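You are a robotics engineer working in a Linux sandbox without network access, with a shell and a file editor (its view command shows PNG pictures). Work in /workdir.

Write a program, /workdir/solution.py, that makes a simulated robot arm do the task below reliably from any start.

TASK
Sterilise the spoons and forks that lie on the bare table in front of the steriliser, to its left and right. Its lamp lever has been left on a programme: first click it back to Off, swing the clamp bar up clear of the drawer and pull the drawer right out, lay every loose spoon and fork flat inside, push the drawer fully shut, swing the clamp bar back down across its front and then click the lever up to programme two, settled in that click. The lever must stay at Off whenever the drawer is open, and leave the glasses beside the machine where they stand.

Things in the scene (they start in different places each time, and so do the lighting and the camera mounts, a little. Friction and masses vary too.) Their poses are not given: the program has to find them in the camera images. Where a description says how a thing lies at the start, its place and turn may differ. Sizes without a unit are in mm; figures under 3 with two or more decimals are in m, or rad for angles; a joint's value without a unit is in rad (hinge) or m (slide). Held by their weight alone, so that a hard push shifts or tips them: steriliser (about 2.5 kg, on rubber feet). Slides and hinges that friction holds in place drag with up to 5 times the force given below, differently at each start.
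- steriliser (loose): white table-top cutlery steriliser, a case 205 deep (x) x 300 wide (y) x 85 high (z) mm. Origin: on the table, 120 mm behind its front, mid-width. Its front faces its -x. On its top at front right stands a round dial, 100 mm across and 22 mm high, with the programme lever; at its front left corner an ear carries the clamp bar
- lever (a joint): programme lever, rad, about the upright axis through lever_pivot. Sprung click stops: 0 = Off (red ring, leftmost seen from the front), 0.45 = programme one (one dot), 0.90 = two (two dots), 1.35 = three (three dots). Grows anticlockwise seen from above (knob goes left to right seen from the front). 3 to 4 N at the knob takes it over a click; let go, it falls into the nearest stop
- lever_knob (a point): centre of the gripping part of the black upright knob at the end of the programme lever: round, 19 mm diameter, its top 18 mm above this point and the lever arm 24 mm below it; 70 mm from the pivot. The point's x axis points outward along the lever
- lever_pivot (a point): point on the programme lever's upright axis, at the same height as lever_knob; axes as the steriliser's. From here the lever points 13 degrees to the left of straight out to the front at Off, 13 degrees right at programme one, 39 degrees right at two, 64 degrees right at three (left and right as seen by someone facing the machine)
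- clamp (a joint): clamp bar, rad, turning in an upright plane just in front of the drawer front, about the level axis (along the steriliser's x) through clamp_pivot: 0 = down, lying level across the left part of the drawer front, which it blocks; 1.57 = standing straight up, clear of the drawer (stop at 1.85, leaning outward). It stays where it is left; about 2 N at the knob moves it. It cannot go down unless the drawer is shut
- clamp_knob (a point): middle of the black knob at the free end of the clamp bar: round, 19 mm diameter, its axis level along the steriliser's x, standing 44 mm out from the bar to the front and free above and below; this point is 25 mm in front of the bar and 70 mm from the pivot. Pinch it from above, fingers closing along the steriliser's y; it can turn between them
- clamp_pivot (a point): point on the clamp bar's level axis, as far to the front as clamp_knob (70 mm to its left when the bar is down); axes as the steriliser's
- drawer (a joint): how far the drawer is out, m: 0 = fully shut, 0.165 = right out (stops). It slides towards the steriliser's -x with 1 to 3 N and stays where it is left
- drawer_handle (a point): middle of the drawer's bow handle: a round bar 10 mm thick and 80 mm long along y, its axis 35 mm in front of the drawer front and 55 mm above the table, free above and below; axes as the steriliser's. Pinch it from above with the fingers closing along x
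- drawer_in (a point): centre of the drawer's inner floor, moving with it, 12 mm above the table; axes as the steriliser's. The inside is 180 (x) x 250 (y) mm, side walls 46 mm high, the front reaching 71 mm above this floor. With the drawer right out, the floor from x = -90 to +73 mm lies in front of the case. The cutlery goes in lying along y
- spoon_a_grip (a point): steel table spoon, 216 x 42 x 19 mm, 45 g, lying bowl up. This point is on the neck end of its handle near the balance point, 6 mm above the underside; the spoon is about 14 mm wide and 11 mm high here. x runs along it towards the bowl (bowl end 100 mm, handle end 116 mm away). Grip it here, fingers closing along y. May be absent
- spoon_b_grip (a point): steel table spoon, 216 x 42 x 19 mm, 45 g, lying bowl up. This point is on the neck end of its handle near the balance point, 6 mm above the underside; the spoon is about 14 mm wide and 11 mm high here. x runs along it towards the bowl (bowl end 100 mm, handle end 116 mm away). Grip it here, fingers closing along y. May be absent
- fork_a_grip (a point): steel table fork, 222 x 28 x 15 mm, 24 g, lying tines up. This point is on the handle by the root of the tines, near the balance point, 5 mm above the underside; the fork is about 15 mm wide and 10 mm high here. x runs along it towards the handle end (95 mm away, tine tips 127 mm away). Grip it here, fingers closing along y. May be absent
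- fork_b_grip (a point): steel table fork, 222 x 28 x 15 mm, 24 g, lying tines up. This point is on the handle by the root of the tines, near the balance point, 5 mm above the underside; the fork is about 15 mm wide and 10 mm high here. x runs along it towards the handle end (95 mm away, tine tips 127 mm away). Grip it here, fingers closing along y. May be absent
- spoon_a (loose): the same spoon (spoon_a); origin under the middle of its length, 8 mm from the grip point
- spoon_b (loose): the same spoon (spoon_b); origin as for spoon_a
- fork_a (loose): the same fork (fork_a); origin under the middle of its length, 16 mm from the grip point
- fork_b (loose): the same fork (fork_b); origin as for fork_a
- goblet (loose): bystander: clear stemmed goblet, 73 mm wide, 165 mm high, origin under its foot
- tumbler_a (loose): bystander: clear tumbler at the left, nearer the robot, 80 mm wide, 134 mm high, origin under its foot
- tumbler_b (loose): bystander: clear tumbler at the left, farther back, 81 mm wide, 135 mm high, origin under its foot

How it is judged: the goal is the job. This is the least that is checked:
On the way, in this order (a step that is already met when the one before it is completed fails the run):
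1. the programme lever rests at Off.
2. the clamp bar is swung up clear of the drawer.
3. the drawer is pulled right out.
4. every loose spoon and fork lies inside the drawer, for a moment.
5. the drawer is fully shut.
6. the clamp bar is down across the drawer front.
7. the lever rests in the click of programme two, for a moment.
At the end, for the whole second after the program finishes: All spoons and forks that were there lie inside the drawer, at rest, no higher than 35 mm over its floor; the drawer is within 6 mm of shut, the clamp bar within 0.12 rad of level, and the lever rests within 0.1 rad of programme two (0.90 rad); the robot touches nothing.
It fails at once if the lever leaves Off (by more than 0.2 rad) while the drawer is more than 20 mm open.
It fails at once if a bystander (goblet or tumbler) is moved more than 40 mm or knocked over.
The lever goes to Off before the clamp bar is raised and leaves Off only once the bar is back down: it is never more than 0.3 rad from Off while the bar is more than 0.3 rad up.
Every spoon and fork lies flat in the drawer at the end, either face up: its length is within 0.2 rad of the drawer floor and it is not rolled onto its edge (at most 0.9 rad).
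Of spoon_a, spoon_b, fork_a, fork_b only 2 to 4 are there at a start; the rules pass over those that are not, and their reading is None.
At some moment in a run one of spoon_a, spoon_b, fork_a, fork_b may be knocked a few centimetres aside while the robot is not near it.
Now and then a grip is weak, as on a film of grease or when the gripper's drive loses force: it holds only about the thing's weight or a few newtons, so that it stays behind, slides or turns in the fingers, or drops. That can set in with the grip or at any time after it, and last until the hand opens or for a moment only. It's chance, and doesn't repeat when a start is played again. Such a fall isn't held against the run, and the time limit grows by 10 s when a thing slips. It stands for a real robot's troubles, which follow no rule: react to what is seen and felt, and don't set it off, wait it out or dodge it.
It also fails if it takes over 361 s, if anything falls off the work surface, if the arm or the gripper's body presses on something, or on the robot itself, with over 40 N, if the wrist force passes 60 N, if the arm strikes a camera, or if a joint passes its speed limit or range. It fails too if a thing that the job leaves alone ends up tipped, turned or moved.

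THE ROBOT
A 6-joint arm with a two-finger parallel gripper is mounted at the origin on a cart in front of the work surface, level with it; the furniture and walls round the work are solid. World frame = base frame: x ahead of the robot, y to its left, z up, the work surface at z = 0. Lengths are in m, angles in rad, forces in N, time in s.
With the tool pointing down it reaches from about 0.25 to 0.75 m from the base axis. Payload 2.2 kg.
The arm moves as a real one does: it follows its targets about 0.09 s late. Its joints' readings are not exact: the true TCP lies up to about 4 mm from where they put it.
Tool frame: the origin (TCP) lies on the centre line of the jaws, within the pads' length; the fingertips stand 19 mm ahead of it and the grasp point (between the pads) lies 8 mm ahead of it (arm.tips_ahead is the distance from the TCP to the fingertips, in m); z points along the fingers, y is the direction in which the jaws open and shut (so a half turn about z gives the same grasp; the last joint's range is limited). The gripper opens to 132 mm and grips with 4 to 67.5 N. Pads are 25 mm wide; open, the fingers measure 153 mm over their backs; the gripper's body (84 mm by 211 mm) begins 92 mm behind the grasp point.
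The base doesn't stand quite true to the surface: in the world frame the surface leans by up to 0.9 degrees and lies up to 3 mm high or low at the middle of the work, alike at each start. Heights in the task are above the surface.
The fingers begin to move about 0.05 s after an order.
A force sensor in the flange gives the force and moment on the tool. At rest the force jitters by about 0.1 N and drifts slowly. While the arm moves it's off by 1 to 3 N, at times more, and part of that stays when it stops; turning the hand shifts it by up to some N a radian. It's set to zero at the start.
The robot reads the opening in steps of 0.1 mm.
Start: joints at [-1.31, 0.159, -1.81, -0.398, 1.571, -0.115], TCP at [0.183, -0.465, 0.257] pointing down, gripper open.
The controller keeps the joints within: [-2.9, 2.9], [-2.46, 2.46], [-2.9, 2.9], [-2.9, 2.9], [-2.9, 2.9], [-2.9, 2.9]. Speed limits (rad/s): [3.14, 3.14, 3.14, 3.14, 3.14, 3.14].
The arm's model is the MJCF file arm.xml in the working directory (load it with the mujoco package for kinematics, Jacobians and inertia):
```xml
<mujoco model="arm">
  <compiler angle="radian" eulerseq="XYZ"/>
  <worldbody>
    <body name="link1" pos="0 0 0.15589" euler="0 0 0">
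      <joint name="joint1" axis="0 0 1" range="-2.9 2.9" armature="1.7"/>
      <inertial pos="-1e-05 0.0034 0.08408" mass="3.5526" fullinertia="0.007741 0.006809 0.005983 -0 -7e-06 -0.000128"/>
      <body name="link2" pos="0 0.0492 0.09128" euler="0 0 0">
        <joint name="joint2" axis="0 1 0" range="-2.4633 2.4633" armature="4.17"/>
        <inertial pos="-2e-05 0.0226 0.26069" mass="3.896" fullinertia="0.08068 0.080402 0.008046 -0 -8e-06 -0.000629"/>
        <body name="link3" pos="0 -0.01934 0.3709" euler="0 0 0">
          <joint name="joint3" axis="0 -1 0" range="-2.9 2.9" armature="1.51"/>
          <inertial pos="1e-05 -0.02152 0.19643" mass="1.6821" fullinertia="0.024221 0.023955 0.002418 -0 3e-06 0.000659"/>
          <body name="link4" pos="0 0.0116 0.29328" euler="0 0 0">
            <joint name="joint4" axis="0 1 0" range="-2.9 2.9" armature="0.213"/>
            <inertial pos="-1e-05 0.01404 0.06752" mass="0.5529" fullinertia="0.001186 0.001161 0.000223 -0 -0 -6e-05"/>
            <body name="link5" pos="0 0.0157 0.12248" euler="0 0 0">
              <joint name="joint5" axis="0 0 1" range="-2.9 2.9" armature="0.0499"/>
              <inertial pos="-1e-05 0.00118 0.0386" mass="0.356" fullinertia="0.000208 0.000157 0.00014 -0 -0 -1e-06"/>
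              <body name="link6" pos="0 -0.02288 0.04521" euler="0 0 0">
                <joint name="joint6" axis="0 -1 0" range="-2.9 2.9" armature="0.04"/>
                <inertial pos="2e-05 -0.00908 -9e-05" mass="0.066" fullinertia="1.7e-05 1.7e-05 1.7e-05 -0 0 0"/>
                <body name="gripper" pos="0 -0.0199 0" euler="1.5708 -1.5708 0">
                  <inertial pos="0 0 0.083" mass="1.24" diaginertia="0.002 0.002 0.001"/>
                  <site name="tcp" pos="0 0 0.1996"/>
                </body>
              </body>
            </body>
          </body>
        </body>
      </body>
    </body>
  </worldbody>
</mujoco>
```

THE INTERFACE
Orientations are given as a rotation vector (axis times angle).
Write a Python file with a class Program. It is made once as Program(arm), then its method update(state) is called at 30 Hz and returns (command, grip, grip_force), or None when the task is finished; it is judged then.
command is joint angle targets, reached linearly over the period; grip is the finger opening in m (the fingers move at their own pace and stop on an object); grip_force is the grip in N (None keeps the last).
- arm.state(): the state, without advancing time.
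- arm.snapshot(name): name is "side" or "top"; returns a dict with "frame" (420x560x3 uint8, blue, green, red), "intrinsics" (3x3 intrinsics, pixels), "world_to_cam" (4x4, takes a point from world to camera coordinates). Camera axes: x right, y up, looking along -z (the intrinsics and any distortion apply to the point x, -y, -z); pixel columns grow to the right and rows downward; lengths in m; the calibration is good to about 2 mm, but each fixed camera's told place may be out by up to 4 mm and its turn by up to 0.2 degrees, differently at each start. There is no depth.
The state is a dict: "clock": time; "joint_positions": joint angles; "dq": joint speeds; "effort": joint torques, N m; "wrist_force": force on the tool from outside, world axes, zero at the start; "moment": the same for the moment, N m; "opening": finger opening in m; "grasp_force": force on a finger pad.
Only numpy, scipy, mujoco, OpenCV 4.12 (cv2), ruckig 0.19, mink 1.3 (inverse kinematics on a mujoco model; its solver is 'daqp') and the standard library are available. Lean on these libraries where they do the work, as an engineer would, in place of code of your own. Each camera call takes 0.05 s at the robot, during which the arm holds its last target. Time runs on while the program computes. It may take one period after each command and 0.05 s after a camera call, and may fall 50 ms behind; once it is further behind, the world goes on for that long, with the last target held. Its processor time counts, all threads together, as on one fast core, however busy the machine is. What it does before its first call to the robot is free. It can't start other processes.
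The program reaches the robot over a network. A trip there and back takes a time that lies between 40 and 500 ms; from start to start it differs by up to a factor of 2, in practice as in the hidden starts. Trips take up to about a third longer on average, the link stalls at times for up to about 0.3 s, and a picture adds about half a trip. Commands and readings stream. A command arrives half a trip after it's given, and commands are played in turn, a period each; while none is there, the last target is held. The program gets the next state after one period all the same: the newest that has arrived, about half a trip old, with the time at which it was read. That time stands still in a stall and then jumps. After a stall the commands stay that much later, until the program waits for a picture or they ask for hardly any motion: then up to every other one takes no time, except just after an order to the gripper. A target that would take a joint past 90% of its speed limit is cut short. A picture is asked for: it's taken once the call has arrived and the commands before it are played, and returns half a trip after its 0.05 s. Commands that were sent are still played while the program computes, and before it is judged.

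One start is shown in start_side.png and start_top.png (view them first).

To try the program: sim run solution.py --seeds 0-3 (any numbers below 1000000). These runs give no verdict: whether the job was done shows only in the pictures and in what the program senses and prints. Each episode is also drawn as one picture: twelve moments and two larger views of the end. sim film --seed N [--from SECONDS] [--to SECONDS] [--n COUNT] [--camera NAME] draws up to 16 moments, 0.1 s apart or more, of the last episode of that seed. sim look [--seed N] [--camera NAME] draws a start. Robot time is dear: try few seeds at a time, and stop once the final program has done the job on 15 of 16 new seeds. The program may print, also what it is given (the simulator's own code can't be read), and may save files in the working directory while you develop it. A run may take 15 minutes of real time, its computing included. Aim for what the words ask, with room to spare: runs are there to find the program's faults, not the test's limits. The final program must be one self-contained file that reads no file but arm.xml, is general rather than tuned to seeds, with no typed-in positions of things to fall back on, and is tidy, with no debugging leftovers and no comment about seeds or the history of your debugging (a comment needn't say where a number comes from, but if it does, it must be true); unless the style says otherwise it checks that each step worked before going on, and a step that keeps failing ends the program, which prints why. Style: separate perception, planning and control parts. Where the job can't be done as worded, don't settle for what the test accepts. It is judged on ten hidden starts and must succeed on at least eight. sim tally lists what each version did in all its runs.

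View /workdir/start_side.png

View /workdir/start_top.png

```bash
cd /workdir; ls -la; sim --help; sim run --help; sim look --help; sim film --help; nproc; python -V
```

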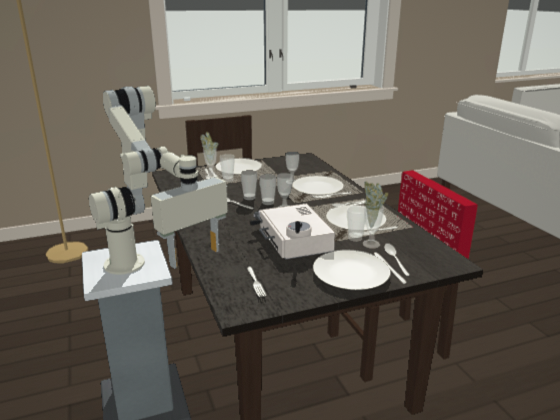

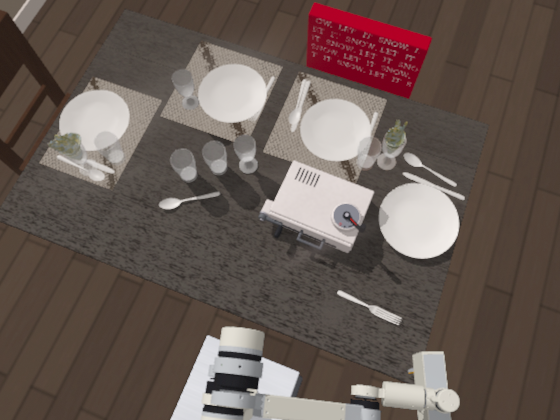

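```text
total 568
drwxr-xr-x  3 agent agent   4096 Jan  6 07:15 .
drwxr-xr-x 23 root  root    4096 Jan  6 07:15 ..
-rw-r--r--  1 agent agent   2059 Jan  1  1970 arm.xml
drwxr-xr-x  2 agent agent   4096 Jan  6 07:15 pics
-rw-r--r--  1 agent agent 259754 Jan  1  1970 start_side.png
-rw-r--r--  1 agent agent 301793 Jan  1  1970 start_top.png
usage: sim [-h] {run,look,film,tally} ...

positional arguments:
  {run,look,film,tally}

options:
  -h, --help            show this help message and exit
usage: sim run [-h] [--seeds SEEDS] [--film] program

positional arguments:
  program

options:
  -h, --help     show this help message and exit
  --seeds SEEDS
  --film
usage: sim look [-h] [--seed SEED] [--camera CAMERA]

options:
  -h, --help       show this help message and exit
  --seed SEED
  --camera CAMERA
usage: sim film [-h] [--seed SEED] [--from START] [--to STOP] [--n N]
                [--camera CAMERA]

options:
  -h, --help       show this help message and exit
  --seed SEED
  --from START
  --to STOP
  --n N
  --camera CAMERA
4
Python 3.13.15
```

```bash
cd /workdir; mkdir -p dev; cat > dev/grab.py <<'E'
import numpy as np, pickle, os, time
class Program:
    def __init__(s, arm):
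        s.arm=arm
        st=arm.state(); print(st, arm.tips_ahead, [a for a in dir(arm) if not a.startswith('_')])
        d={n:arm.snapshot(n) for n in ('top','side')}
        d['top2']=arm.snapshot('top')
        d['state']=arm.state()
        i=0
        while os.path.exists(f'/workdir/dev/s{i}.pkl'): i+=1
        pickle.dump(d,open(f'/workdir/dev/s{i}.pkl','wb'))
        for n in ('top','side'): print({k:v for k,v in d[n].items() if k!='frame'})
        print(d['state']['clock'])
    def update(s,st): return None
E
time sim run dev/grab.py --seeds 0-1; ls pics dev; sim look --seed 2; ls pics
```

```text
seed 0: ran (1.82 s)
  peaks (forces smoothed over 0.04 s; joint_speed as a share of its limit): {'wrist_N': 0.03, 'joint_speed': 0.0}
  printed:
    {'clock': 0.0, 'joint_positions': array([-1.30960825,  0.15946234, -1.81064485, -0.39713492,  1.57079649,
           -0.11460394]), 'dq': array([ 0.00120965, -0.00079123, -0.00169351, -0.00098556, -0.00164289,
            0.00016989]), 'effort': array([ 1.00011410e-01, -2.29879744e+01,  1.17825674e+01, -3.00304669e+00,
            4.35941294e-03,  5.95012713e-03]), 'wrist_force': array([0., 0., 0.]), 'moment': array([-2.80681087e-05, -3.94927256e-04,  2.38895604e-04]), 'grasp_force': 0.0, 'opening': 0.132359} 0.019 ['Unreachable', 'snapshot', 'state', 'tips_ahead']
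    {'intrinsics': array([[502.90216515,   0.        , 287.95949595],
           [  0.        , 502.90216515, 208.11527881],
           [  0.        ,   0.        ,   1.        ]]), 'world_to_cam': array([[ 0.40012903, -0.91645191,  0.00355806, -0.16997019],
           [ 0.85897156,  0.37638046,  0.34713918, -0.61272139],
           [-0.31947555, -0.13584419,  0.93780687, -1.53139573],
           [ 0.        ,  0.        ,  0.        ,  1.        ]])}
    {'intrinsics': array([[503.45160963,   0.        , 273.65308358],
           [  0.        , 503.45160963, 208.19934651],
           [  0.        ,   0.        ,   1.        ]]), 'world_to_cam': array([[ 0.93163317, -0.36268525, -0.02278242, -0.54559823],
           [ 0.16248949,  0.35967168,  0.91882177, -0.22322263],
           [-0.32504891, -0.85970675,  0.39401461, -1.90642415],
           [ 0.        ,  0.        ,  0.        ,  1.        ]])}
    0.475
seed 1: ran (2.19 s)
  peaks (forces smoothed over 0.04 s; joint_speed as a share of its limit): {'wrist_N': 0.03, 'joint_speed': 0.0}
  printed:
    {'clock': 0.0, 'joint_positions': array([-1.30960637,  0.15946407, -1.81064747, -0.39713679,  1.57079702,
           -0.11459896]), 'dq': array([-0.00024921,  0.00023717, -0.00138236, -0.00019535,  0.00241667,
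            0.00201064]), 'effort': array([ 1.03226422e-01, -2.30074155e+01,  1.17899052e+01, -3.00084496e+00,
            2.07423985e-02,  1.38260272e-02]), 'wrist_force': array([0., 0., 0.]), 'moment': array([0.00457743, 0.00305144, 0.00172483]), 'grasp_force': 0.0, 'opening': 0.132359} 0.019 ['Unreachable', 'snapshot', 'state', 'tips_ahead']
    {'intrinsics': array([[502.90216515,   0.        , 287.95949595],
           [  0.        , 502.90216515, 208.11527881],
           [  0.        ,   0.        ,   1.        ]]), 'world_to_cam': array([[ 0.38338129, -0.92356216, -0.00719135, -0.16288515],
           [ 0.87314442,  0.35989225,  0.32878016, -0.58301321],
           [-0.3010608 , -0.13232725,  0.9443791 , -1.54183931],
           [ 0.        ,  0.        ,  0.        ,  1.        ]])}
    {'intrinsics': array([[503.45160963,   0.        , 273.65308358],
           [  0.        , 503.45160963, 208.19934651],
           [  0.        ,   0.        ,   1.        ]]), 'world_to_cam': array([[ 0.93521187, -0.35388478, -0.01201333, -0.55437279],
           [ 0.15660044,  0.38294282,  0.91040161, -0.20044321],
           [-0.31757686, -0.85329969,  0.41355119, -1.91240421],
           [ 0.        ,  0.        ,  0.        ,  1.        ]])}
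    0.7917
2 run
dev:
grab.py
s0.pkl
s1.pkl

pics:
picture: /workdir/pics/look_1.png
look_1.png

real	0m13.657s
user	0m0.028s
sys	0m0.008s
```

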